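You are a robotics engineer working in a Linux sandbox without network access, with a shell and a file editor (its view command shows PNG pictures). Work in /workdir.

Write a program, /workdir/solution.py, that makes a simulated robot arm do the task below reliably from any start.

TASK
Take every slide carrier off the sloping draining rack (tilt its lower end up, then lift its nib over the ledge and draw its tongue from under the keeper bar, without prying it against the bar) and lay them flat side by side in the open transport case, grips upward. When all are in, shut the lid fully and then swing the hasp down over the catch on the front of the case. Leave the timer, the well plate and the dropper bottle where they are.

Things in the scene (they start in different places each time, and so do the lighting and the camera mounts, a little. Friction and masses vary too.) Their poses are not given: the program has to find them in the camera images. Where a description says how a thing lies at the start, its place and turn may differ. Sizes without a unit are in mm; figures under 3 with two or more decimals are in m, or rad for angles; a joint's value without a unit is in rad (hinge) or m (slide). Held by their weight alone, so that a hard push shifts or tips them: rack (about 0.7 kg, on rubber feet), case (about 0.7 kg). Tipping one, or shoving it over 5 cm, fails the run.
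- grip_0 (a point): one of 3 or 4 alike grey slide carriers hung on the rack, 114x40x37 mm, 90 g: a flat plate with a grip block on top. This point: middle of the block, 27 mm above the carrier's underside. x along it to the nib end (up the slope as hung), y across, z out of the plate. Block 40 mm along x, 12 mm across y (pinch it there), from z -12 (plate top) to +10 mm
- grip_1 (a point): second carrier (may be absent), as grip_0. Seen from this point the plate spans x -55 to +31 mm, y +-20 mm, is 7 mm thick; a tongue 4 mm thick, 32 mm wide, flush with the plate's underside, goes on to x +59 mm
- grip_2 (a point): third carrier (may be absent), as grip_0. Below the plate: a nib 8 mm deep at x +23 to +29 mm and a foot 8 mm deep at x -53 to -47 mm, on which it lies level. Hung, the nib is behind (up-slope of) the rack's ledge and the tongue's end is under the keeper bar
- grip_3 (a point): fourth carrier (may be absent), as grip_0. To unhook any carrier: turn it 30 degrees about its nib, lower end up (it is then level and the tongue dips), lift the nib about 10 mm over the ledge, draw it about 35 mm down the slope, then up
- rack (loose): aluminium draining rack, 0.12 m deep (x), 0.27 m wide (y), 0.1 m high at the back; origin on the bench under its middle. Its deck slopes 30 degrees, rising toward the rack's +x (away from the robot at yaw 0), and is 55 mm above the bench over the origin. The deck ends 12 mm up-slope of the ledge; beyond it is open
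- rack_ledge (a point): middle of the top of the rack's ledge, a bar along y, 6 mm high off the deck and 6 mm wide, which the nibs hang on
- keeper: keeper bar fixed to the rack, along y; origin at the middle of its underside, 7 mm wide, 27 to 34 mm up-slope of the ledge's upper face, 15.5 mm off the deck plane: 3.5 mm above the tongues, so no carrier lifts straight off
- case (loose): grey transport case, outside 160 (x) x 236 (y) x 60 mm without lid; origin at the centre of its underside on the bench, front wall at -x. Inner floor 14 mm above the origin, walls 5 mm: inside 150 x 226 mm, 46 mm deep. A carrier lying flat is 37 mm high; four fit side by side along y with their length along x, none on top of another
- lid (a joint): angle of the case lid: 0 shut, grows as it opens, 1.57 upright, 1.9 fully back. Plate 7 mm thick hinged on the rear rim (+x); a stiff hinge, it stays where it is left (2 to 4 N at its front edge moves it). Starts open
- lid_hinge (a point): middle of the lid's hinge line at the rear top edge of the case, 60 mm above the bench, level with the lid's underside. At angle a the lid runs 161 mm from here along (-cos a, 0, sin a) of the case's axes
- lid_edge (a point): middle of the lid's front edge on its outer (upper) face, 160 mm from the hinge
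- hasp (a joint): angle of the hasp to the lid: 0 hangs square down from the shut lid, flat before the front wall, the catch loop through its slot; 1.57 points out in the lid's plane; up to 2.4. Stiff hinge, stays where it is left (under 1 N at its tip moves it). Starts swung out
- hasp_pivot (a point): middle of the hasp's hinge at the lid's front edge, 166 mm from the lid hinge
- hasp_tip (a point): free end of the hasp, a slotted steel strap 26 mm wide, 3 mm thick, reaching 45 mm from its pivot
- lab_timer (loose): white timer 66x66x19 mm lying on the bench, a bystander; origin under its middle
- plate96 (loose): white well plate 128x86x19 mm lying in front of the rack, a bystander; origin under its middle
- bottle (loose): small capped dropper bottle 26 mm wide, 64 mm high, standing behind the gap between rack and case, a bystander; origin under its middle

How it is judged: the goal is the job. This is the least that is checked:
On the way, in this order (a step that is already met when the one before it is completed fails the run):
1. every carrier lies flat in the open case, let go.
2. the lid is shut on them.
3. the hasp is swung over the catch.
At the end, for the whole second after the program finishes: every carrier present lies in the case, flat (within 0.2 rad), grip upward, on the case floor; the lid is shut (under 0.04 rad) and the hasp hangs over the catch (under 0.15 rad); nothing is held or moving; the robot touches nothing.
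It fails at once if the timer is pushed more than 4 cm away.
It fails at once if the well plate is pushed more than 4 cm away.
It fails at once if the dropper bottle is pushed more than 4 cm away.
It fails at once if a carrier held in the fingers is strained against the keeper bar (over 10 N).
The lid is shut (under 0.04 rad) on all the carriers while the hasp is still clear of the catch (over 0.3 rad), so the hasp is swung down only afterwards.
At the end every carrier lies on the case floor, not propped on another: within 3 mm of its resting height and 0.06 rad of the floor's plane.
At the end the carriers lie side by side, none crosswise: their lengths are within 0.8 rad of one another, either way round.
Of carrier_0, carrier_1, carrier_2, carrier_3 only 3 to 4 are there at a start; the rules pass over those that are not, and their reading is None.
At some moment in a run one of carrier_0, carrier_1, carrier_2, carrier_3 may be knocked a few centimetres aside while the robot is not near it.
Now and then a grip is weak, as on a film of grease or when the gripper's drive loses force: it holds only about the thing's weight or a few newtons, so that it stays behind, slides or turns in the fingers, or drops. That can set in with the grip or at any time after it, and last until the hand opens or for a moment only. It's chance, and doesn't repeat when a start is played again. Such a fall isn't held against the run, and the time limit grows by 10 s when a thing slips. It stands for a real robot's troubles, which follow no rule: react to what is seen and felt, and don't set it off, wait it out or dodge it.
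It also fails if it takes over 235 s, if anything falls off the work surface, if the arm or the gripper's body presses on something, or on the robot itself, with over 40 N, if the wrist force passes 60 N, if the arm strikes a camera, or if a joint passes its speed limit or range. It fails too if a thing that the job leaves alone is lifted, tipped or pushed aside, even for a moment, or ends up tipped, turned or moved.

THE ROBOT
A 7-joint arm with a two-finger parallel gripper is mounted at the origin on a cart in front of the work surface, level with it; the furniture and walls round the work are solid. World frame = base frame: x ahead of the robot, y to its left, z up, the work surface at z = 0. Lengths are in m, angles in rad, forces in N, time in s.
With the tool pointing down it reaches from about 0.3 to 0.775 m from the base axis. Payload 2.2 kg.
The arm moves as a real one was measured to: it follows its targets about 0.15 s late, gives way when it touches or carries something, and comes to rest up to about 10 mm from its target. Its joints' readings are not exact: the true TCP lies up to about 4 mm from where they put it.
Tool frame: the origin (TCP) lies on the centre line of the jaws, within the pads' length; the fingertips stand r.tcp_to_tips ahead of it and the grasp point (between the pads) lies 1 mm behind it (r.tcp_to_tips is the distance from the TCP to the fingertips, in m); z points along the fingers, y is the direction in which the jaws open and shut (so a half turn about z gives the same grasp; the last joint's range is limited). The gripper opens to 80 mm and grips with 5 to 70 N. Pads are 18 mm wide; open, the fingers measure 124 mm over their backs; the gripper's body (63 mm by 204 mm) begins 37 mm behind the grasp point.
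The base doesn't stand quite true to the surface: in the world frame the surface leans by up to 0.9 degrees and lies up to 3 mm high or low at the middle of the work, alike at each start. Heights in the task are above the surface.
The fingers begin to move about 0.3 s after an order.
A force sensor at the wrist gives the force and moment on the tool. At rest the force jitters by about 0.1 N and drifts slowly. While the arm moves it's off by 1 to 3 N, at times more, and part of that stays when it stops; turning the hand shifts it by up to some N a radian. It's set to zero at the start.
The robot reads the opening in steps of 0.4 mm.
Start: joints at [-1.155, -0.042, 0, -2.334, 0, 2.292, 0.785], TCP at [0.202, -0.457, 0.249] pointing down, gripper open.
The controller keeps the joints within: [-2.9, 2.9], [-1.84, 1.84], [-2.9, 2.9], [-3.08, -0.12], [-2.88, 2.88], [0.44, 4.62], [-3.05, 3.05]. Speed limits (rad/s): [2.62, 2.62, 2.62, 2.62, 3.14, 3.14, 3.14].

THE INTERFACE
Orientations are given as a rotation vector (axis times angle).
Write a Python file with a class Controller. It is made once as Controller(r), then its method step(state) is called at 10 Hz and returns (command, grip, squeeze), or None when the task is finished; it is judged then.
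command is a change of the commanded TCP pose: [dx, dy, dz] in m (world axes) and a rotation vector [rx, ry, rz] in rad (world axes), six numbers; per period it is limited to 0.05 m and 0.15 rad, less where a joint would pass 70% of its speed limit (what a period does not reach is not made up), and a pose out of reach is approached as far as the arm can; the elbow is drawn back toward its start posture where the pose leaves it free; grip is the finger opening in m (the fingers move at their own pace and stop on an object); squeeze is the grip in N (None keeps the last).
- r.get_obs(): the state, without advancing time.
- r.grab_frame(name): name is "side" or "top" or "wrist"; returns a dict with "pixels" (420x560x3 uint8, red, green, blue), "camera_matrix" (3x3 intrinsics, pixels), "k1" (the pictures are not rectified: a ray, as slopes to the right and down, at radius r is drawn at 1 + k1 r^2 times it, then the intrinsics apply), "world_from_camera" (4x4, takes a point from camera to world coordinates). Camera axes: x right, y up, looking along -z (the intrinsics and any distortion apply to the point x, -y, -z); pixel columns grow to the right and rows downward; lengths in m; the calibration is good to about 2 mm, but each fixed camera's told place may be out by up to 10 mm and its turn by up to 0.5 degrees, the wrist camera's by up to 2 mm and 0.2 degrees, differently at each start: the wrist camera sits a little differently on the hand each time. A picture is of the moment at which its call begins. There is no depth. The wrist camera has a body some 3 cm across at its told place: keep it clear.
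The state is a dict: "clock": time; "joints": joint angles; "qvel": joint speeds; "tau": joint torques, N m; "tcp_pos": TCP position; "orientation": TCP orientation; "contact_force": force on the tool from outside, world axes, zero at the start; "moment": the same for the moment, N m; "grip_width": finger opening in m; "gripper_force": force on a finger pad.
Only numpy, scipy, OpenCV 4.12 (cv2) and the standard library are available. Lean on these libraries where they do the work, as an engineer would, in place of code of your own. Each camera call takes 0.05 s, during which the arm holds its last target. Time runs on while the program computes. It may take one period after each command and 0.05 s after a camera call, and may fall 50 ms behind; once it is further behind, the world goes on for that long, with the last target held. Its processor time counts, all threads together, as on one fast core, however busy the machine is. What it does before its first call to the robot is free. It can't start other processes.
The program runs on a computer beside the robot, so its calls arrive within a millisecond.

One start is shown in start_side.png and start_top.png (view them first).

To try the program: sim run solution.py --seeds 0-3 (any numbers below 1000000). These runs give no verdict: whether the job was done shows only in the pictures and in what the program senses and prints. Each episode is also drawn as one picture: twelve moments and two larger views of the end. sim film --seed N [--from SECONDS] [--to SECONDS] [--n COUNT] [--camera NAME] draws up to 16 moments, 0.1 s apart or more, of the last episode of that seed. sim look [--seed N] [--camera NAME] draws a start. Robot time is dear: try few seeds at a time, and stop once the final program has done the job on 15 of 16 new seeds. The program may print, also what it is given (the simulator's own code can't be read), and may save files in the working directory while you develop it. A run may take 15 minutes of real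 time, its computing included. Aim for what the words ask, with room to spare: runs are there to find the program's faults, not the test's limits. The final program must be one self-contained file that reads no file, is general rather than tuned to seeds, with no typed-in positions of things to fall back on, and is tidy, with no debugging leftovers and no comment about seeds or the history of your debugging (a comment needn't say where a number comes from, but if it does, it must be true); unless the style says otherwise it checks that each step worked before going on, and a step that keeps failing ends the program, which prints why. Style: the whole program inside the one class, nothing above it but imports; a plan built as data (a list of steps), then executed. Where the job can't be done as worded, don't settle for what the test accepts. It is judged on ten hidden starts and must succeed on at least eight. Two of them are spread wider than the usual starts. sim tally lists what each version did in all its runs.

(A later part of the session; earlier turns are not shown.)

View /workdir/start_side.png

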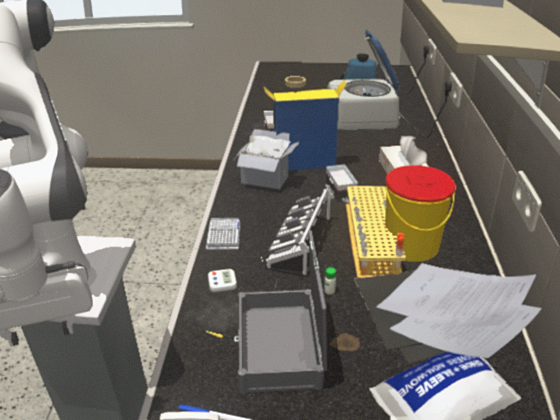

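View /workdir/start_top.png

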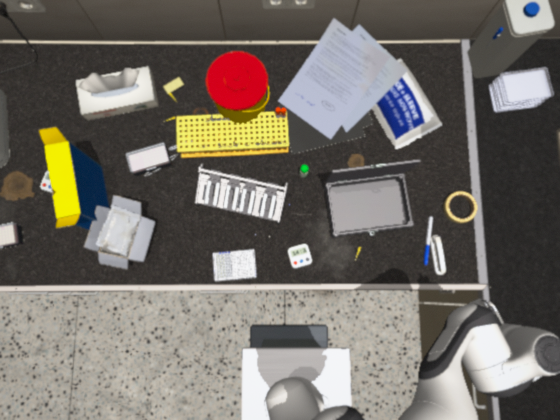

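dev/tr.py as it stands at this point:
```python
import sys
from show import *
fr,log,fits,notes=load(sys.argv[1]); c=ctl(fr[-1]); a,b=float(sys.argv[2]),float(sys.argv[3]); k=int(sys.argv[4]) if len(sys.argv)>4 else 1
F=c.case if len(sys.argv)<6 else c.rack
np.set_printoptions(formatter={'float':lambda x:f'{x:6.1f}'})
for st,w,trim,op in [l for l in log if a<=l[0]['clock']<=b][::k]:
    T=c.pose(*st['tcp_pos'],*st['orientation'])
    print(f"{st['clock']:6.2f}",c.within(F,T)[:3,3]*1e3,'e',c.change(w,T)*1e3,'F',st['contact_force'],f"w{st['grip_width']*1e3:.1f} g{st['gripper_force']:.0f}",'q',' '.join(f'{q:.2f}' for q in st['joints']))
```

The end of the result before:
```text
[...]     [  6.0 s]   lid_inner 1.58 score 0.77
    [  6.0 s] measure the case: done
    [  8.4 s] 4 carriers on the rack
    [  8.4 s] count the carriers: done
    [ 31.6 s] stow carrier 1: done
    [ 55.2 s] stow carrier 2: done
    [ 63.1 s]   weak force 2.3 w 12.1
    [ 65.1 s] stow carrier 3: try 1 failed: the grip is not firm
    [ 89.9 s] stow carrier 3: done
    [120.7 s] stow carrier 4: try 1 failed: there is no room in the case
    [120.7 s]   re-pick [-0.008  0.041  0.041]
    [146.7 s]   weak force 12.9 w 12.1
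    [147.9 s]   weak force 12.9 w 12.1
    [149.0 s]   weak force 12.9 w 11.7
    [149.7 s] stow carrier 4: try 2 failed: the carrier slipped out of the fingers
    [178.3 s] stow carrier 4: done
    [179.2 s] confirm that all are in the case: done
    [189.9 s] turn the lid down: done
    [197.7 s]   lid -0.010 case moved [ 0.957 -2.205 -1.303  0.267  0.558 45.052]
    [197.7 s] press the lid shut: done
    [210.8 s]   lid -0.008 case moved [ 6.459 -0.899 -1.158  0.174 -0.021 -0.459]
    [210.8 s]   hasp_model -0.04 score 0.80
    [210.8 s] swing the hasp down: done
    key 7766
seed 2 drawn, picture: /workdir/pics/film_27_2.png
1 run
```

```bash
cd /workdir/dev; python3 tr.py 5572 105 115 2; echo;  python3 tr.py 7725 150 155 2; echo; python3 tr.py 7725 41 53 4 r; python3 show.py 7725 | head -60; cd ..; sim film --seed 134 --from 105 --to 114 --n 12 --camera side
```

```text
105.08 [  18.3   58.0  182.2] e [   0.9    1.4   -3.9    6.2  -10.9   33.1] F [  -0.2    1.9    0.8] w29.9 g0 q -0.16 0.00 0.06 -2.60 1.40 3.03 -2.36
105.28 [  18.2   55.5  184.4] e [   8.6   -0.6  -14.8    3.1   -7.1   20.3] F [  -0.0    1.5   -0.2] w29.9 g0 q -0.16 -0.00 0.05 -2.60 1.36 3.04 -2.31
105.48 [  13.9   52.0  197.5] e [  13.3   -4.0  -16.8   -5.9   -4.8    8.3] F [   0.7    1.7   -0.6] w29.9 g0 q -0.16 -0.05 0.04 -2.64 1.22 3.04 -2.17
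105.68 [   5.7   55.2  214.7] e [  10.2   -1.5   -9.0  -15.8  -11.2    3.1] F [   1.2    2.0    0.1] w29.9 g0 q -0.17 -0.13 0.04 -2.70 1.08 3.04 -2.03
105.88 [  -2.7   57.8  224.3] e [   2.6    0.3   -7.3  -15.5  -11.3    1.6] F [  -0.1    2.0    0.3] w29.9 g0 q -0.18 -0.19 0.04 -2.74 0.99 3.03 -1.95
106.08 [  -3.0   57.7  234.4] e [  -3.5   -0.2  -10.7   -5.3  -61.4    6.4] F [   0.9    2.2    0.0] w29.9 g0 q -0.21 -0.22 0.04 -2.75 0.86 2.99 -1.84
106.28 [   1.2   59.7  247.9] e [ -13.8    1.5   -4.7    9.4 -164.7   12.7] F [  -0.7    1.9   -0.7] w14.4 g0 q -0.29 -0.26 0.09 -2.74 0.65 2.90 -1.65
106.48 [   8.9   62.8  258.0] e [ -23.5    4.4    5.5   20.3 -248.8   16.3] F [   1.4    1.8    0.6] w0.4 g0 q -0.38 -0.26 0.15 -2.68 0.44 2.77 -1.46
106.68 [  18.3   65.9  261.8] e [ -25.6    7.9   25.7   16.5 -206.9   15.5] F [   0.6    2.0    1.2] w0.4 g0 q -0.45 -0.22 0.21 -2.57 0.22 2.57 -1.27
106.88 [  36.0   64.0  242.6] e [ -10.5    7.8   29.0    4.7  -55.8    5.5] F [   0.9    3.4   -0.1] w0.4 g0 q -0.47 -0.07 0.25 -2.41 0.05 2.39 -1.11
107.08 [  42.7   57.4  208.8] e [  -3.1    2.0    1.2   14.9   11.3   -4.3] F [   0.8    1.6   -1.2] w0.4 g0 q -0.47 0.04 0.24 -2.36 0.00 2.38 -1.07
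107.28 [  45.1   54.0  205.9] e [  -0.4   -1.2   -1.7   12.9   15.1   -7.3] F [  -0.2    1.8    0.8] w0.4 g0 q -0.47 0.06 0.24 -2.34 -0.01 2.38 -1.07
107.48 [  45.9   55.2  206.3] e [   4.2    0.4    1.0    8.9   15.1   -2.6] F [  -0.2    2.0    0.2] w0.4 g0 q -0.47 0.06 0.23 -2.34 -0.01 2.38 -1.06
107.68 [  42.5   53.5  204.1] e [  10.0   -1.1    3.9    8.3   20.8   -6.6] F [   0.5    1.9    0.6] w0.4 g0 q -0.45 0.06 0.22 -2.35 -0.01 2.38 -1.06
107.88 [  31.5   52.5  197.6] e [   9.6   -2.8    3.1    8.4   32.7  -15.5] F [  -0.9    1.5   -0.3] w0.4 g0 q -0.44 0.05 0.20 -2.38 -0.01 2.39 -1.06
108.08 [  23.8   53.1  194.0] e [  12.1   -2.5    5.3    3.0   24.5  -19.0] F [   2.9    1.0    0.2] w0.4 g1 q -0.43 0.03 0.18 -2.41 -0.01 2.42 -1.06
108.28 [  12.8   53.5  187.5] e [  11.0   -2.7    5.4    0.2   23.6  -22.3] F [   2.0    1.0    0.9] w0.4 g1 q -0.42 0.02 0.17 -2.45 -0.01 2.45 -1.07
108.48 [   2.3   54.0  180.2] e [   9.7   -2.9    5.6   -1.6   22.3  -21.6] F [   2.4    1.2    0.4] w0.4 g1 q -0.42 0.01 0.16 -2.49 -0.01 2.48 -1.07
108.68 [  -7.2   54.5  172.6] e [   8.7   -2.9    6.1   -2.7   20.5  -20.0] F [   3.4    0.4    0.8] w0.4 g1 q -0.41 -0.00 0.14 -2.53 -0.01 2.51 -1.08
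108.88 [ -16.1   55.2  164.2] e [   7.6   -2.8    6.6   -3.0   18.6  -18.6] F [   2.6    0.4   -0.0] w0.4 g1 q -0.40 -0.00 0.13 -2.56 -0.01 2.54 -1.09
109.08 [ -24.7   56.5  155.6] e [   6.0   -2.1    7.6   -2.9   17.0  -17.4] F [   2.3    1.5    0.5] w0.4 g1 q -0.40 -0.00 0.12 -2.59 -0.01 2.57 -1.09
109.28 [ -34.3   58.5  146.8] e [   2.4   -0.8    8.9   -2.3   17.8  -16.9] F [   2.3    1.7    1.1] w0.4 g1 q -0.39 -0.00 0.11 -2.62 -0.01 2.61 -1.10
109.48 [ -43.1   60.2  138.0] e [  -1.1    0.2   10.7   -1.9   16.2  -17.0] F [   1.6    0.6    1.3] w0.4 g1 q -0.39 0.00 0.10 -2.65 -0.01 2.64 -1.10
109.68 [ -48.4   60.7  128.1] e [  -2.0    0.3   11.7   -0.7   13.2  -17.3] F [   1.8    1.4    1.1] w0.4 g1 q -0.39 0.02 0.09 -2.67 -0.01 2.68 -1.11
109.88 [ -52.6   60.8  116.7] e [  -2.7    0.2   11.6   -0.6   12.5  -14.3] F [   2.1    1.1    1.5] w0.4 g1 q -0.38 0.04 0.08 -2.69 -0.02 2.72 -1.11
110.08 [ -55.6   60.9  105.3] e [  -3.3    0.1   10.4   -1.7   11.8   -9.8] F [   0.6    0.9    1.8] w0.4 g1 q -0.38 0.07 0.08 -2.69 -0.03 2.76 -1.11
110.28 [ -56.8   60.8   96.7] e [  -3.7   -0.1    6.2   -0.7   11.2   -9.8] F [  -0.6    1.7    2.1] w0.4 g1 q -0.38 0.10 0.07 -2.70 -0.03 2.78 -1.11
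110.48 [ -56.2   61.1   93.3] e [  -2.9    0.3    4.2   -1.1    7.2   -8.8] F [  -1.0    1.3    1.9] w0.4 g1 q -0.37 0.11 0.07 -2.70 -0.03 2.80 -1.11
110.68 [ -55.6   61.3   91.3] e [  -2.3    0.5    5.5   -1.7    4.0   -7.7] F [  -0.7    1.5    2.4] w0.4 g1 q -0.37 0.12 0.06 -2.70 -0.03 2.81 -1.11
110.88 [ -55.9   61.3   86.9] e [  -2.4    0.5    5.1   -1.2    3.0   -5.8] F [  -1.5    1.2    1.6] w0.4 g1 q -0.36 0.13 0.06 -2.70 -0.03 2.82 -1.11
111.08 [ -56.3   61.4   81.9] e [  -2.6    0.5    3.9   -0.9    1.6   -3.5] F [  -1.5    1.1    1.8] w0.4 g1 q -0.36 0.15 0.05 -2.70 -0.03 2.84 -1.12
111.28 [ -56.4   61.4   77.6] e [  -2.6    0.6    3.4   -0.9   -0.1   -2.3] F [  -1.5    1.8    1.6] w0.4 g1 q -0.36 0.16 0.05 -2.70 -0.03 2.86 -1.12
111.48 [ -56.1   61.4   76.9] e [  -2.1    0.6    6.7   -1.7   -1.2   -1.7] F [  -4.8    2.4    8.8] w0.4 g4 q -0.35 0.16 0.05 -2.70 -0.03 2.86 -1.12
111.68 [ -56.1   61.4   76.8] e [   0.0   -0.0   -0.0   -0.3    0.0    0.2] F [  -7.0    3.6   14.7] w0.4 g7 q -0.35 0.16 0.04 -2.70 -0.03 2.86 -1.12
111.88 [ -56.1   61.4   76.8] e [   0.0   -0.0   -0.0   -0.7    0.1    0.4] F [  -6.8    3.3   13.6] w0.4 g7 q -0.34 0.16 0.04 -2.70 -0.03 2.86 -1.12
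112.08 [ -56.0   61.3   77.1] e [   0.1   -0.0  -17.1   -1.0   -0.4    0.5] F [  -4.0    2.6    4.3] w0.4 g2 q -0.34 0.16 0.04 -2.70 -0.03 2.86 -1.12
112.28 [ -51.7   59.3   86.8] e [   3.2   -1.2    7.9   -4.2   -9.3    1.1] F [   0.1    1.7    0.2] w0.4 g0 q -0.34 0.14 0.04 -2.69 -0.03 2.85 -1.12
112.48 [ -55.1   61.7   82.1] e [  -0.5    0.8    3.2   -0.7    0.8    3.0] F [  -0.4    3.1    0.9] w0.4 g0 q -0.34 0.15 0.04 -2.70 -0.03 2.85 -1.12
112.68 [ -54.7   61.5   78.0] e [   1.7   -0.6    1.4   -1.3   -3.9   -0.1] F [   1.2    2.0    0.7] w0.4 g0 q -0.34 0.16 0.04 -2.70 -0.03 2.87 -1.12
112.88 [ -55.1   61.6   76.8] e [   1.3   -0.5    0.1   -1.0   -2.0    0.0] F [  -3.5    2.4   12.2] w0.4 g6 q -0.34 0.17 0.03 -2.70 -0.03 2.87 -1.12
113.08 [ -54.9   61.6   77.0] e [   1.4   -0.5  -16.4   -1.3   -2.5    0.1] F [  -2.7    2.3    5.2] w0.4 g2 q -0.33 0.16 0.03 -2.70 -0.03 2.87 -1.12
113.28 [ -51.8   60.0   85.4] e [   3.8   -1.0  -34.3   -7.5  -14.2    2.4] F [  -0.9    1.3   -0.4] w0.4 g0 q -0.33 0.14 0.03 -2.69 -0.03 2.85 -1.12
113.48 [ -49.0   57.7  110.0] e [   5.9   -2.3   -2.5  -15.2  -19.4    5.4] F [   1.3    2.2    2.3] w0.4 g0 q -0.33 0.07 0.03 -2.69 -0.03 2.78 -1.12
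113.68 [ -55.8   60.4  109.1] e [  -1.1   -0.3   13.4  -10.7   -2.5    6.4] F [  -0.4    3.4    0.8] w0.4 g0 q -0.33 0.06 0.03 -2.71 -0.03 2.77 -1.12
113.88 [ -58.9   62.1   98.7] e [  -4.4    1.1    3.0   -5.2   10.4    7.0] F [   0.2    2.5   -0.2] w0.4 g0 q -0.33 0.09 0.03 -2.71 -0.03 2.78 -1.12
114.08 [ -55.5   60.7   97.5] e [  -0.8    0.0    1.8   -4.4    4.5    5.4] F [   0.1    1.6    0.1] w0.4 g0 q -0.33 0.10 0.03 -2.70 -0.02 2.79 -1.13
114.28 [ -54.8   60.4   96.3] e [  -0.9   -0.3    3.1   -1.8    2.4    2.9] F [   0.2    1.8    0.7] w0.4 g0 q -0.33 0.10 0.03 -2.70 -0.02 2.80 -1.13
114.48 [ -54.6   60.4   93.4] e [  -1.3   -0.3    2.8   -0.8    1.5    1.2] F [   0.1    1.6    1.2] w0.4 g0 q -0.33 0.11 0.03 -2.69 -0.01 2.81 -1.13
114.68 [ -53.2   60.4   90.8] e [   0.0   -0.1    1.7   -0.4    0.7    1.5] F [   0.3    2.3    0.8] w0.4 g0 q -0.33 0.12 0.03 -2.69 -0.01 2.81 -1.13
114.88 [ -53.9   60.8   87.9] e [  -0.5    0.2    2.2    0.8    3.3    1.7] F [   0.2    1.7    0.8] w0.4 g0 q -0.33 0.13 0.03 -2.69 -0.01 2.82 -1.13

150.06 [ -57.3   62.1  117.7] e [  -5.5    0.5   12.2   -9.4   16.3   -1.2] F [   1.1   -0.6    0.9] w0.4 g1 q -0.33 0.17 0.06 -2.48 -0.05 2.65 -1.16
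150.26 [ -59.9   62.1  107.8] e [  -5.7    0.4   12.4   -8.0   15.1   -1.2] F [   1.7   -0.0    1.2] w0.4 g1 q -0.33 0.20 0.06 -2.49 -0.05 2.67 -1.16
150.46 [ -61.5   62.0   98.1] e [  -6.4    0.1    7.2   -6.7   13.9   -0.9] F [   0.8   -0.0    1.9] w0.4 g1 q -0.33 0.22 0.05 -2.50 -0.05 2.70 -1.17
150.66 [ -61.2   61.9   93.6] e [  -5.9    0.1    4.1   -5.9   10.2   -0.3] F [   0.8   -1.6    1.3] w0.4 g1 q -0.33 0.23 0.05 -2.50 -0.05 2.72 -1.17
150.86 [ -60.3   61.9   91.7] e [  -4.9    0.3    5.6   -4.6    5.2    0.1] F [   0.9   -1.4    1.7] w0.4 g1 q -0.33 0.24 0.05 -2.50 -0.04 2.73 -1.17
151.06 [ -60.1   62.0   87.6] e [  -4.6    0.4    5.3   -3.1    2.4    0.3] F [   0.6   -1.8    1.7] w0.4 g1 q -0.33 0.25 0.05 -2.50 -0.04 2.74 -1.18
151.26 [ -59.8   62.1   82.5] e [  -4.2    0.6    4.1   -1.9    1.1   -0.2] F [   1.0   -1.5    0.8] w0.4 g1 q -0.32 0.26 0.05 -2.49 -0.04 2.76 -1.18
151.46 [ -58.7   62.0   78.1] e [  -2.9    0.8    3.6   -1.3    0.5   -0.2] F [   0.4   -1.2    1.6] w0.4 g1 q -0.32 0.28 0.04 -2.49 -0.04 2.77 -1.18
151.66 [ -58.4   62.0   77.5] e [  -2.4    0.8    6.8   -1.5    0.1    0.6] F [  -2.2    0.1    8.2] w0.4 g4 q -0.32 0.28 0.04 -2.49 -0.04 2.77 -1.18
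151.86 [ -58.4   62.0   77.4] e [  -0.0   -0.0   -0.0   -0.1    0.0   -0.1] F [  -4.1    0.7   13.2] w0.4 g6 q -0.32 0.28 0.04 -2.49 -0.03 2.77 -1.18
152.06 [ -58.3   62.0   77.4] e [   0.0    0.0   -0.0   -0.7    0.1    0.3] F [  -4.1    0.4   11.7] w0.4 g6 q -0.31 0.28 0.04 -2.49 -0.03 2.77 -1.18
152.26 [ -58.2   61.9   77.7] e [   0.2   -0.0  -17.1   -0.5   -0.5   -0.1] F [  -0.8   -0.3    2.1] w0.4 g1 q -0.31 0.28 0.04 -2.49 -0.03 2.77 -1.18
152.46 [ -53.3   59.2   88.9] e [   5.5   -1.8  -46.3   -4.7  -16.9   -0.5] F [   2.1    0.0   -1.9] w0.4 g0 q -0.31 0.26 0.04 -2.48 -0.03 2.76 -1.19
152.66 [ -48.4   55.5  133.3] e [  12.8   -2.8  -47.0  -11.9  -20.2   -1.5] F [   3.2   -0.3   -1.8] w0.4 g0 q -0.31 0.15 0.04 -2.48 -0.02 2.65 -1.19
152.86 [ -50.5   55.9  165.2] e [  -2.2    0.0   31.9   -4.5   -9.8    0.3] F [   3.0   -1.7    4.1] w0.4 g0 q -0.31 0.06 0.04 -2.48 -0.02 2.59 -1.19
153.06 [ -52.5   58.7  127.7] e [  -2.4    1.5   -6.9    1.1   -0.6    2.0] F [   1.3   -0.2   -2.0] w0.4 g0 q -0.31 0.15 0.04 -2.49 -0.02 2.66 -1.19
153.26 [ -47.3   54.8  124.7] e [   8.2   -3.1    3.5   -6.2  -18.3   -0.9] F [   3.0   -1.3    0.6] w0.4 g0 q -0.31 0.17 0.03 -2.47 -0.02 2.67 -1.19
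153.46 [ -55.1   59.6  114.7] e [   1.9   -0.8   13.3   -2.5   -1.7    0.4] F [   1.6    0.3    0.8] w0.4 g0 q -0.31 0.19 0.03 -2.49 -0.02 2.67 -1.19
153.66 [ -58.9   62.3   94.4] e [  -2.3    1.0   -1.7    2.6    8.9    0.8] F [   2.0   -0.8   -0.9] w0.4 g0 q -0.31 0.23 0.03 -2.49 -0.02 2.71 -1.19
153.86 [ -54.7   59.4   91.1] e [   2.3   -1.0   -5.0   -0.3   -3.2   -0.9] F [   1.6   -0.9    0.5] w0.4 g0 q -0.31 0.25 0.03 -2.48 -0.02 2.73 -1.19
154.06 [ -52.7   58.7   92.4] e [   4.4   -1.2   -3.7   -1.4   -7.1   -0.2] F [   1.6   -1.1   -0.1] w0.4 g0 q -0.31 0.25 0.03 -2.48 -0.02 2.73 -1.19
154.26 [ -52.7   59.1   92.3] e [   4.4   -0.9   -3.8   -1.3   -6.8    0.5] F [   1.6   -0.7    0.3] w0.4 g0 q -0.31 0.25 0.03 -2.48 -0.02 2.73 -1.19
154.46 [ -53.7   58.9   92.2] e [   3.4   -1.3   -3.9   -1.4   -5.9   -0.6] F [   1.2   -1.0    0.3] w0.4 g0 q -0.31 0.25 0.03 -2.48 -0.02 2.73 -1.19
154.66 [ -54.6   59.6   94.0] e [   2.4   -0.7   -2.2   -2.2   -7.6   -0.0] F [   1.5   -1.0   -0.2] w0.4 g0 q -0.31 0.24 0.03 -2.48 -0.02 2.73 -1.19
154.86 [ -55.6   60.4   96.0] e [   0.9   -0.2    1.2   -2.8   -8.5    0.7] F [   2.1   -1.0    0.5] w0.4 g0 q -0.30 0.23 0.03 -2.49 -0.02 2.73 -1.19

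 41.08 [ -13.6  -33.5   80.6] e [   0.8    0.6   -2.1    6.0    1.3   -5.4] F [   1.9    0.2    0.2] w29.9 g0 q 0.01 0.42 0.07 -2.26 -1.80 2.96 -0.29
 41.48 [ -13.7  -33.8   81.7] e [   0.6    0.3   -0.9    2.2    0.3   -1.3] F [   1.8    0.1    0.6] w29.9 g0 q 0.00 0.42 0.08 -2.26 -1.80 2.96 -0.29
 41.88 [ -14.0  -33.8   82.4] e [   0.3    0.3   -0.3    1.9   -0.3   -0.8] F [   2.2    0.1    0.6] w14.4 g0 q -0.00 0.41 0.08 -2.27 -1.80 2.95 -0.29
 42.33 [ -14.0  -33.8   82.4] e [   0.3    0.3   -0.2    1.7   -0.3   -0.6] F [   2.2   -0.0    0.1] w11.7 g30 q -0.01 0.41 0.09 -2.27 -1.80 2.95 -0.30
 42.73 [ -14.0  -34.0   82.5] e [   0.0    0.1   -1.4   -4.9  -13.9    4.4] F [   1.9    0.4    0.0] w11.7 g30 q -0.01 0.41 0.09 -2.27 -1.80 2.95 -0.30
 43.13 [ -10.8  -34.9   86.5] e [   2.0   -1.5   -1.0  -27.3  -41.5   -1.3] F [   1.3    0.2    0.0] w12.1 g6 q -0.02 0.41 0.09 -2.28 -1.64 2.95 -0.46
 43.53 [ -10.5  -32.4   91.9] e [   1.4    1.2   -0.1  -17.1  -36.1   -2.6] F [   0.8    0.3   -0.3] w11.7 g30 q -0.05 0.39 0.13 -2.32 -1.21 2.96 -0.88
 43.93 [  -9.1  -35.0   94.4] e [   0.5   -1.3   -1.8    4.3  -34.6    2.3] F [   1.9    0.6   -0.7] w11.7 g30 q -0.15 0.38 0.24 -2.35 -0.83 2.93 -1.26
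 44.33 [ -10.3  -35.6   99.5] e [  -2.9   -1.1   -0.6   -4.7  -29.5    1.8] F [   1.4    0.5   -1.1] w11.7 g30 q -0.20 0.37 0.33 -2.33 -0.55 2.81 -1.51
 44.73 [  -8.6  -36.4  105.0] e [  -3.8   -1.7    1.3  -12.6  -24.9    2.0] F [   1.7    0.2   -1.2] w11.7 g30 q -0.21 0.37 0.36 -2.28 -0.36 2.68 -1.68
 45.13 [  -6.5  -37.1  109.4] e [  -3.3   -2.5    3.6   -2.6   -5.1    2.1] F [   1.9   -0.3   -0.7] w11.7 g30 q -0.21 0.38 0.36 -2.23 -0.25 2.58 -1.78
 45.53 [  -3.7  -32.3  105.8] e [   0.3    1.6   -0.3    6.0    9.5   -0.1] F [   2.2    0.1   -0.5] w11.7 g30 q -0.17 0.40 0.33 -2.20 -0.20 2.55 -1.81
 45.93 [  -2.9  -33.5  103.8] e [   0.7    0.2   -2.3   -1.3   12.1    0.1] F [   1.6    0.2   -0.5] w11.7 g30 q -0.13 0.40 0.28 -2.20 -0.18 2.55 -1.82
 46.33 [  -2.6  -33.1  104.0] e [   1.2    0.5   -2.1   -0.8   13.2    0.1] F [   1.7    0.8   -0.4] w11.7 g30 q -0.09 0.40 0.25 -2.20 -0.16 2.55 -1.84
 46.73 [  -1.6  -33.1  106.5] e [   2.1    0.3    0.4   -1.5    8.0    0.9] F [   1.8    0.2   -0.5] w11.7 g30 q -0.06 0.39 0.22 -2.20 -0.14 2.56 -1.86
 47.23 [  -3.3  -33.7  105.7] e [   0.6    0.0    0.3    1.0   13.4    0.7] F [   2.1    0.5   -0.8] w11.7 g30 q -0.02 0.38 0.19 -2.22 -0.12 2.58 -1.86
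 47.63 [  -4.3  -33.0  103.5] e [   0.5    0.7    0.3   14.3   32.7    7.1] F [   1.9    0.3   -0.6] w11.7 g30 q 0.02 0.37 0.14 -2.25 -0.12 2.65 -1.86
 48.03 [  -5.7  -33.6   99.9] e [   0.1    0.3    0.1   13.9   35.8    6.2] F [   2.3   -0.6   -0.7] w11.7 g30 q 0.10 0.36 0.06 -2.31 -0.19 2.80 -1.80
 48.43 [  -7.9  -35.1   96.8] e [  -1.3   -1.0    0.4   -0.7   28.1   -0.7] F [   1.3    0.3   -1.1] w11.7 g30 q 0.24 0.36 -0.09 -2.37 -0.33 2.94 -1.64
 48.83 [ -13.0  -37.1   96.8] e [  -5.6   -1.9    3.8   -0.9   29.5   -6.2] F [   2.0    0.1    0.2] w11.7 g30 q 0.45 0.36 -0.31 -2.43 -0.46 3.08 -1.49
 49.23 [ -10.5  -33.7   92.2] e [  -1.4    0.6    2.0   -1.8   13.6    0.6] F [   1.8    0.4   -0.8] w11.7 g30 q 0.71 0.44 -0.57 -2.45 -0.49 3.23 -1.40
 49.63 [  -7.8  -32.3   90.1] e [   1.8    1.2    0.9    5.1  -10.8  -16.1] F [   2.3    0.5   -0.9] w11.7 g30 q 0.83 0.50 -0.67 -2.46 -0.41 3.32 -1.40
 50.03 [  -7.1  -35.3   89.9] e [   1.8   -1.9    0.7   -9.2  -11.5   -0.6] F [   0.8    0.3    3.0] w11.7 g30 q 0.83 0.50 -0.67 -2.47 -0.35 3.32 -1.47
 50.43 [  -8.2  -32.6   88.9] e [   1.4    1.1   -0.3   -7.3  -10.3    2.0] F [  -0.2    0.5    5.3] w11.7 g30 q 0.83 0.50 -0.65 -2.47 -0.28 3.32 -1.53
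 50.83 [  -8.7  -32.6   88.4] e [   0.9    1.2   -0.7    1.6   -6.0    3.4] F [   0.9    0.8    3.5] w11.7 g30 q 0.80 0.49 -0.62 -2.47 -0.24 3.32 -1.58
 51.23 [  -8.7  -33.9   88.4] e [   0.5   -0.2   -0.8    3.5   -5.2   -0.6] F [   0.2    0.7    2.3] w11.7 g30 q 0.80 0.49 -0.60 -2.48 -0.19 3.32 -1.62
 51.63 [  -8.0  -34.4   88.6] e [   1.1   -0.8   -0.6    2.1   -6.0   -0.7] F [   1.8    0.1    0.5] w29.5 g0 q 0.80 0.49 -0.59 -2.48 -0.15 3.32 -1.65
 52.03 [  -8.3  -34.9   88.1] e [   2.5   -1.6   -4.4    1.0   -5.0   -0.9] F [   2.0    0.4    0.6] w29.9 g0 q 0.79 0.49 -0.58 -2.48 -0.11 3.32 -1.68
 52.43 [ -12.1  -33.5  100.4] e [   7.5   -1.3   -8.8   11.3  -12.0    2.0] F [   1.3    1.0    0.4] w29.9 g0 q 0.82 0.45 -0.60 -2.50 -0.08 3.32 -1.72
 52.83 [ -23.2  -33.7  116.7] e [   0.1    0.4   -5.3    7.4   -3.9    0.2] F [   2.2    0.5    0.4] w29.9 g0 q 0.92 0.39 -0.69 -2.54 -0.04 3.28 -1.75
[(0, 0.1), (1, 6.7), (2, 8.9), (3, 11.1), (4, 15.8), (5, 19.4), (6, 20.6), (7, 24.6), (8, 33.3), (9, 36.8), (10, 42.1), (11, 46.8), (12, 46.9), (13, 54.3), (14, 55.1), (15, 56.3), (16, 58.9), (17, 63.8), (18, 68.5), (19, 69.5), (20, 73.7), (21, 82.0), (22, 85.8), (23, 91.1), (24, 95.8), (25, 96.9), (26, 101.1), (27, 108.8), (28, 111.8), (29, 116.6), (30, 120.0), (31, 121.6), (32, 126.0), (33, 133.8), (34, 134.7), (35, 158.1), (36, 172.5)]
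8.9 seen [-0.5 29.4 29.7] [-0.9 90.  30. ] [ -1.  -90.1  30. ] [ -0.8 -33.8  30.2]
11.1 seen [ 1.3 30.2 29. ] [  1.2 -89.9  28.7] [  1.4 -33.4  28.3] [-0.9 90.  30. ]
14.8 touch False [ 25.003 217.224  80.169]
15.8 hold True [ 0.364 -0.538  2.222] 0.007 0.98
19.4 hold True [ 0.317 -0.627  2.249] 0.007 0.98
20.6 hold True [ 0.306 -0.637  2.219] 0.007 0.98
24.6 hold True [ 0.354 -0.479  2.559] -0.008 0.94
24.6 seen 
30.6 touch True [ -7.454 -80.45   39.701]
33.3 seen [ -8.  -78.6  42.6]
36.8 seen [  1.4 -34.   29.2] [ 1.3 29.8 29.4]
39.7 touch False [ 48.37  272.008  78.464]
42.1 hold True [ 0.097 -0.501  1.373] 0.011 0.98
46.8 hold False [ 3.337 -0.508  3.772] 0.049 0.98
46.9 hold True [ 3.264 -0.479  4.021] 0.043 0.98
56.3 seen [-1.  29.1 30. ] [ -1.3 109.6  31.7] [ -0.4 -35.1  28.9]
58.9 seen [ 1.4 29.9 28.7] [  1.5 111.1  28.5] [  1.1 -34.8  29.5]
61.6 touch False [ 47.996 268.851  78.136]
63.8 hold True [ 0.307 -0.511  1.732] 0.004 0.98
68.5 hold True [ 0.329 -0.514  1.651] 0.005 0.98
69.5 hold True [ 0.283 -0.497  1.683] 0.006 0.98
73.7 hold True [ 0.211 -0.445  2.15 ] -0.010 0.97
73.7 seen [ -7.4 -79.3  39.6]
79.4 touch True [ -7.861 -33.082  40.284]
82.0 seen [ -8.3 -78.5  43.4] [ -8.3 -33.   40.5]
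85.8 seen [ 1.6 29.2 29.8] [  1.5 109.2  30.2]
88.7 touch False [ 72.531 328.349  79.337]
91.1 hold True [ 0.208 -0.596  1.104] 0.009 0.98
95.8 hold True [ 0.248 -0.585  0.86 ] 0.018 0.98
96.9 hold True [ 0.249 -0.603  0.891] 0.016 0.98
101.1 hold True [ 0.217 -0.479  1.07 ] 0.007 0.98
101.1 seen [ -8.  -78.6  41.7] [ -7.8 -33.1  39.9]
106.2 touch True [-5.467 11.448 40.398]
108.8 seen [ -8.3 -78.5  42.8] [ -8.6 -32.9  42.7] [-5.9 11.  41.3]
111.8 seen [  1.5 109.1  30.7]
115.5 touch False [100.855 402.401  80.712]
116.6 hold True [ 0.637 -0.521  1.623] 0.007 0.98
120.0 hold True [ 0.632 -0.517  1.541] 0.007 0.98
121.6 hold True [ 0.59  -0.508  1.693] 0.004 0.98
126.0 hold True [ 0.555 -0.467  1.867] -0.001 0.98
126.0 seen [ -7.6 -79.3  40.6] [ -7.8 -33.5  40.2] [-5.5 11.1 40.3]
131.1 touch True [-5.476 56.06  39.781]
133.8 seen [ -8.1 -78.7  42.3] [ -8.5 -32.9  41.7] [-5.9 11.3 40.8] [-5.6 56.4 39.9]
134.7 seen [ -8.  -79.   41.8] [ -8.6 -32.9  42.7] [-5.7 11.2 40.7] [-5.5 56.3 40.1]
152.1 touch True [-61.598  63.122  76.282]
156.6 touch True [-62.571  63.413  76.494]
168.2 touch True [-99.929  -0.286  25.905]
picture: /workdir/pics/part_2_134.png
```

```bash
cd /workdir/dev; python3 show.py 7766 | tail -42; python3 tr.py 7766 145 151 2 r
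```

View /workdir/pics/film_27_2.png

```text
58.1 seen [ 1.4 30.  30.4] [ 1.2 92.3 31.4]
62.1 touch False [-133.959  382.874   80.028]
63.1 hold True [0.155 1.012 2.04 ] 0.007 0.95
66.5 seen [ 1.4 31.  30.4] [ 1.2 92.3 31. ]
69.1 touch False [-131.095  383.927   78.009]
71.5 hold True [-0.019  0.975 -0.051] 0.015 0.95
76.2 hold True [-0.318  0.92  -0.083] 0.019 0.95
77.3 hold True [-0.313  0.884 -0.153] 0.024 0.96
81.5 hold True [-0.017  0.992  0.031] 0.011 0.96
81.5 seen [ -5.  -82.5  39.6] [ -4.8 -36.8  40.1]
87.3 touch True [-7.994 39.991 40.139]
89.9 seen [ -5.5 -82.   39.6] [ -5.  -36.4  39.7] [-8.7 40.8 42.9]
92.9 seen [ 1.2 91.8 31.3]
97.0 touch False [-138.161  443.706   80.942]
98.0 hold True [-0.253  1.025  2.3  ] 0.013 0.95
101.7 hold True [-0.295  0.99   2.356] 0.010 0.96
103.1 hold True [-0.306  0.995  2.368] 0.011 0.96
107.7 hold True [-0.298  1.033  2.277] 0.018 0.96
107.7 seen [ -5.2 -82.3  39.4] [ -5.2 -36.5  40.5] [-8.2 40.9 41.3]
108.2 hold True [-0.327  1.05   2.411] 0.016 0.96
126.5 touch False [-7.816 40.669 41.288]
128.8 hold True [1.792 1.135 1.997] 0.010 0.95
131.3 hold True [1.743 1.191 2.235] 0.002 0.95
131.3 seen [ -5.1 -82.5  39.1] [ -5.2 -36.2  41. ]
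136.0 touch True [-5.269  8.894 40.33 ]
138.5 seen [ -5.1 -82.4  38.5] [ -5.  -36.4  39.1] [-5.8  9.1 41.9]
141.6 seen [ 2.9 93.1 30.6]
145.7 touch False [-136.249  445.112   81.108]
146.7 hold True [-0.014  1.027  2.451] 0.010 0.95
153.0 seen [-0.8 90.7 32.4]
154.9 seen [ 1.2 90.4 30.8]
157.4 touch False [-134.393  444.959   78.912]
159.8 hold True [0.683 1.065 0.328] 0.009 0.94
164.5 hold True [0.45  1.026 0.54 ] 0.003 0.95
165.6 hold True [0.442 1.033 0.587] 0.002 0.96
170.0 hold True [0.523 1.031 0.858] -0.012 0.95
170.0 seen [ -5.  -82.7  39.4] [ -4.8 -37.1  39.9] [-5.5  9.  40.9]
175.7 touch True [-8.349 54.811 40.148]
178.3 seen [ -5.4 -82.1  39.5] [ -5.3 -36.3  40. ] [-6.   9.4 42.8] [-9.2 55.4 42.9]
179.2 seen [ -5.3 -82.2  39.1] [ -4.8 -36.4  38.5] [-5.9  9.6 41.5] [-9.2 55.5 42.6]
196.2 touch True [-61.847  61.623  74.772]
206.5 touch True [-94.308  -0.665  24.222]
145.02 [ -24.5   89.8   99.9] e [  -6.0   -2.5    9.6   -0.7    0.6   -0.3] F [  -1.1   -0.1   -0.4] w29.9 g0 q 0.53 0.38 -0.12 -2.28 -1.45 2.93 -0.43
145.22 [ -23.6   89.7   93.9] e [  -7.6   -2.4    7.8   -1.3    6.0   -4.7] F [  -1.5   -0.3   -0.0] w29.9 g0 q 0.54 0.39 -0.13 -2.27 -1.45 2.93 -0.42
145.42 [ -19.9   90.4   88.4] e [  -4.8   -1.9    4.1   -0.5    6.1   -5.4] F [  -0.9   -0.4    0.3] w29.9 g0 q 0.54 0.42 -0.13 -2.25 -1.46 2.94 -0.40
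145.62 [ -17.4   91.7   85.3] e [  -2.1   -0.9    1.0    0.5    4.5   -3.8] F [  -0.5   -0.3    0.2] w29.9 g0 q 0.54 0.43 -0.14 -2.24 -1.47 2.94 -0.39
145.82 [ -16.2   92.3   84.7] e [  -0.9   -0.4    0.4   -0.1    1.9   -2.6] F [  -0.7    0.2   -0.1] w29.9 g0 q 0.54 0.43 -0.14 -2.24 -1.48 2.95 -0.39
146.02 [ -15.5   92.4   84.8] e [  -0.1   -0.4    0.5   -0.8   -0.2   -1.7] F [  -1.0   -0.1   -0.5] w29.9 g0 q 0.55 0.43 -0.14 -2.23 -1.48 2.95 -0.39
146.22 [ -15.6   92.7   84.7] e [  -0.2   -0.1    0.5   -0.8   -0.4   -0.2] F [  -0.6    0.1   -0.3] w29.9 g0 q 0.55 0.44 -0.14 -2.23 -1.49 2.95 -0.38
146.42 [ -15.5   92.5   84.6] e [  -0.2   -0.2    0.3   -1.0   -0.3   -0.4] F [  -0.7   -0.1   -0.3] w23.8 g0 q 0.55 0.44 -0.14 -2.23 -1.49 2.95 -0.38
146.62 [ -15.4   92.4   84.6] e [  -0.1   -0.4    0.4   -0.9   -0.4   -0.5] F [  -0.8   -0.3   -0.3] w11.7 g30 q 0.55 0.44 -0.14 -2.23 -1.49 2.95 -0.38
146.87 [ -15.4   92.4   84.7] e [  -0.1   -0.3    0.4   -1.2   -0.6   -0.3] F [  -0.9   -0.1   -0.4] w12.1 g13 q 0.55 0.44 -0.15 -2.23 -1.49 2.95 -0.38
147.07 [ -15.4   92.4   84.7] e [  -0.1   -0.3    0.4   -1.3   -0.6   -0.2] F [  -0.8    0.1   -0.3] w12.1 g13 q 0.55 0.44 -0.15 -2.23 -1.49 2.95 -0.38
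147.27 [ -15.4   92.5   84.7] e [  -0.2   -0.2   -0.3   -1.1   -5.9   -1.1] F [  -0.5   -0.2   -1.0] w12.1 g13 q 0.55 0.44 -0.15 -2.23 -1.49 2.95 -0.38
147.47 [ -15.7   93.1   84.9] e [  -0.6    0.7   -1.4    1.4  -20.7   -1.8] F [  -0.9   -0.1   -1.1] w12.1 g13 q 0.55 0.44 -0.15 -2.23 -1.48 2.95 -0.39
147.67 [ -13.9   95.4   86.5] e [   1.1    2.9   -1.6    2.4  -35.5   -4.3] F [  -1.3    0.0   -1.3] w12.1 g13 q 0.55 0.44 -0.15 -2.23 -1.42 2.96 -0.45
147.87 [ -11.1   96.1   87.3] e [   3.5    3.5   -3.2   -3.5  -41.7   -4.8] F [  -1.5   -0.1    0.3] w12.1 g13 q 0.53 0.44 -0.13 -2.24 -1.28 2.96 -0.59
148.07 [  -9.2   95.9   86.9] e [   4.6    3.3   -5.8    1.3  -37.4   -0.8] F [  -1.3    0.6    0.3] w12.1 g13 q 0.48 0.44 -0.08 -2.25 -1.11 2.96 -0.77
148.27 [  -8.0   94.8   88.3] e [   4.9    2.1   -6.5   13.4  -33.3    4.1] F [  -0.1   -0.7   -1.6] w12.1 g13 q 0.42 0.43 -0.01 -2.26 -0.93 2.95 -0.96
148.47 [  -8.3   93.6   91.9] e [   3.6    1.0   -4.9   10.4  -30.9    4.5] F [  -0.6    0.5   -1.2] w12.1 g13 q 0.36 0.42 0.06 -2.27 -0.78 2.91 -1.11
148.67 [ -10.1   92.8   96.3] e [   0.7    0.5   -2.6    2.6  -28.4    3.8] F [  -0.4   -0.2   -1.1] w12.1 g13 q 0.31 0.40 0.12 -2.27 -0.65 2.86 -1.24
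148.87 [ -10.0   91.8  101.8] e [  -0.3   -0.5    1.0    0.3  -32.0    3.1] F [  -1.4    0.3   -1.1] w12.1 g13 q 0.28 0.39 0.16 -2.26 -0.53 2.81 -1.35
149.07 [ -11.7   89.6  102.4] e [  -3.4   -2.3   -0.3   -7.8  -26.3    2.4] F [  -0.5    0.4   -1.9] w11.7 g13 q 0.26 0.39 0.19 -2.25 -0.43 2.75 -1.44
149.27 [ -11.6   89.0  104.9] e [  -4.5   -2.9    0.3  -11.5  -25.9    2.5] F [  -1.1    0.4   -1.5] w11.7 g13 q 0.24 0.39 0.21 -2.23 -0.35 2.69 -1.52
149.47 [ -10.2   88.9  109.0] e [  -4.4   -3.0    2.8  -13.0  -25.0    2.8] F [  -1.3    0.1   -1.4] w11.0 g13 q 0.23 0.39 0.22 -2.20 -0.27 2.63 -1.59
149.67 [  -8.5   89.7  110.8] e [  -3.5   -2.3    3.3  -10.6  -16.2    3.5] F [   0.2    0.2    0.3] w3.4 g0 q 0.23 0.40 0.22 -2.17 -0.21 2.58 -1.65
149.87 [  -5.5   91.6  112.2] e [  -0.3   -0.7  -12.6   -2.3    9.9    3.7] F [  -2.1   -0.2   -0.7] w0.4 g0 q 0.23 0.41 0.22 -2.15 -0.17 2.55 -1.68
150.07 [   1.0   95.8  128.4] e [   6.5    2.8  -37.0    6.4   13.1    2.9] F [   0.1    0.3   -1.7] w6.8 g0 q 0.23 0.39 0.23 -2.12 -0.14 2.51 -1.71
150.27 [   2.2   96.4  171.6] e [  10.1    3.5  -30.9    4.9   10.4  -47.9] F [   1.0    1.5   -1.6] w26.1 g0 q 0.23 0.31 0.23 -2.10 -0.10 2.41 -1.74
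150.47 [  -3.7   94.0  211.7] e [   9.7    2.6  -14.9   -2.1    5.7 -122.9] F [  -1.5    1.1    1.8] w46.1 g0 q 0.23 0.23 0.24 -2.10 -0.07 2.32 -1.83
150.67 [ -10.7   92.2  230.5] e [   6.9    2.2   -8.9  -10.6   10.1  -98.4] F [  -0.5   -0.8   -0.8] w59.3 g0 q 0.24 0.18 0.24 -2.10 -0.06 2.27 -1.96
150.87 [ -14.1   92.4  239.6] e [   4.3    2.8   -2.3  -12.3   11.3  -23.2] F [  -0.2   -1.2   -0.4] w60.1 g0 q 0.24 0.16 0.24 -2.10 -0.06 2.25 -2.05
```

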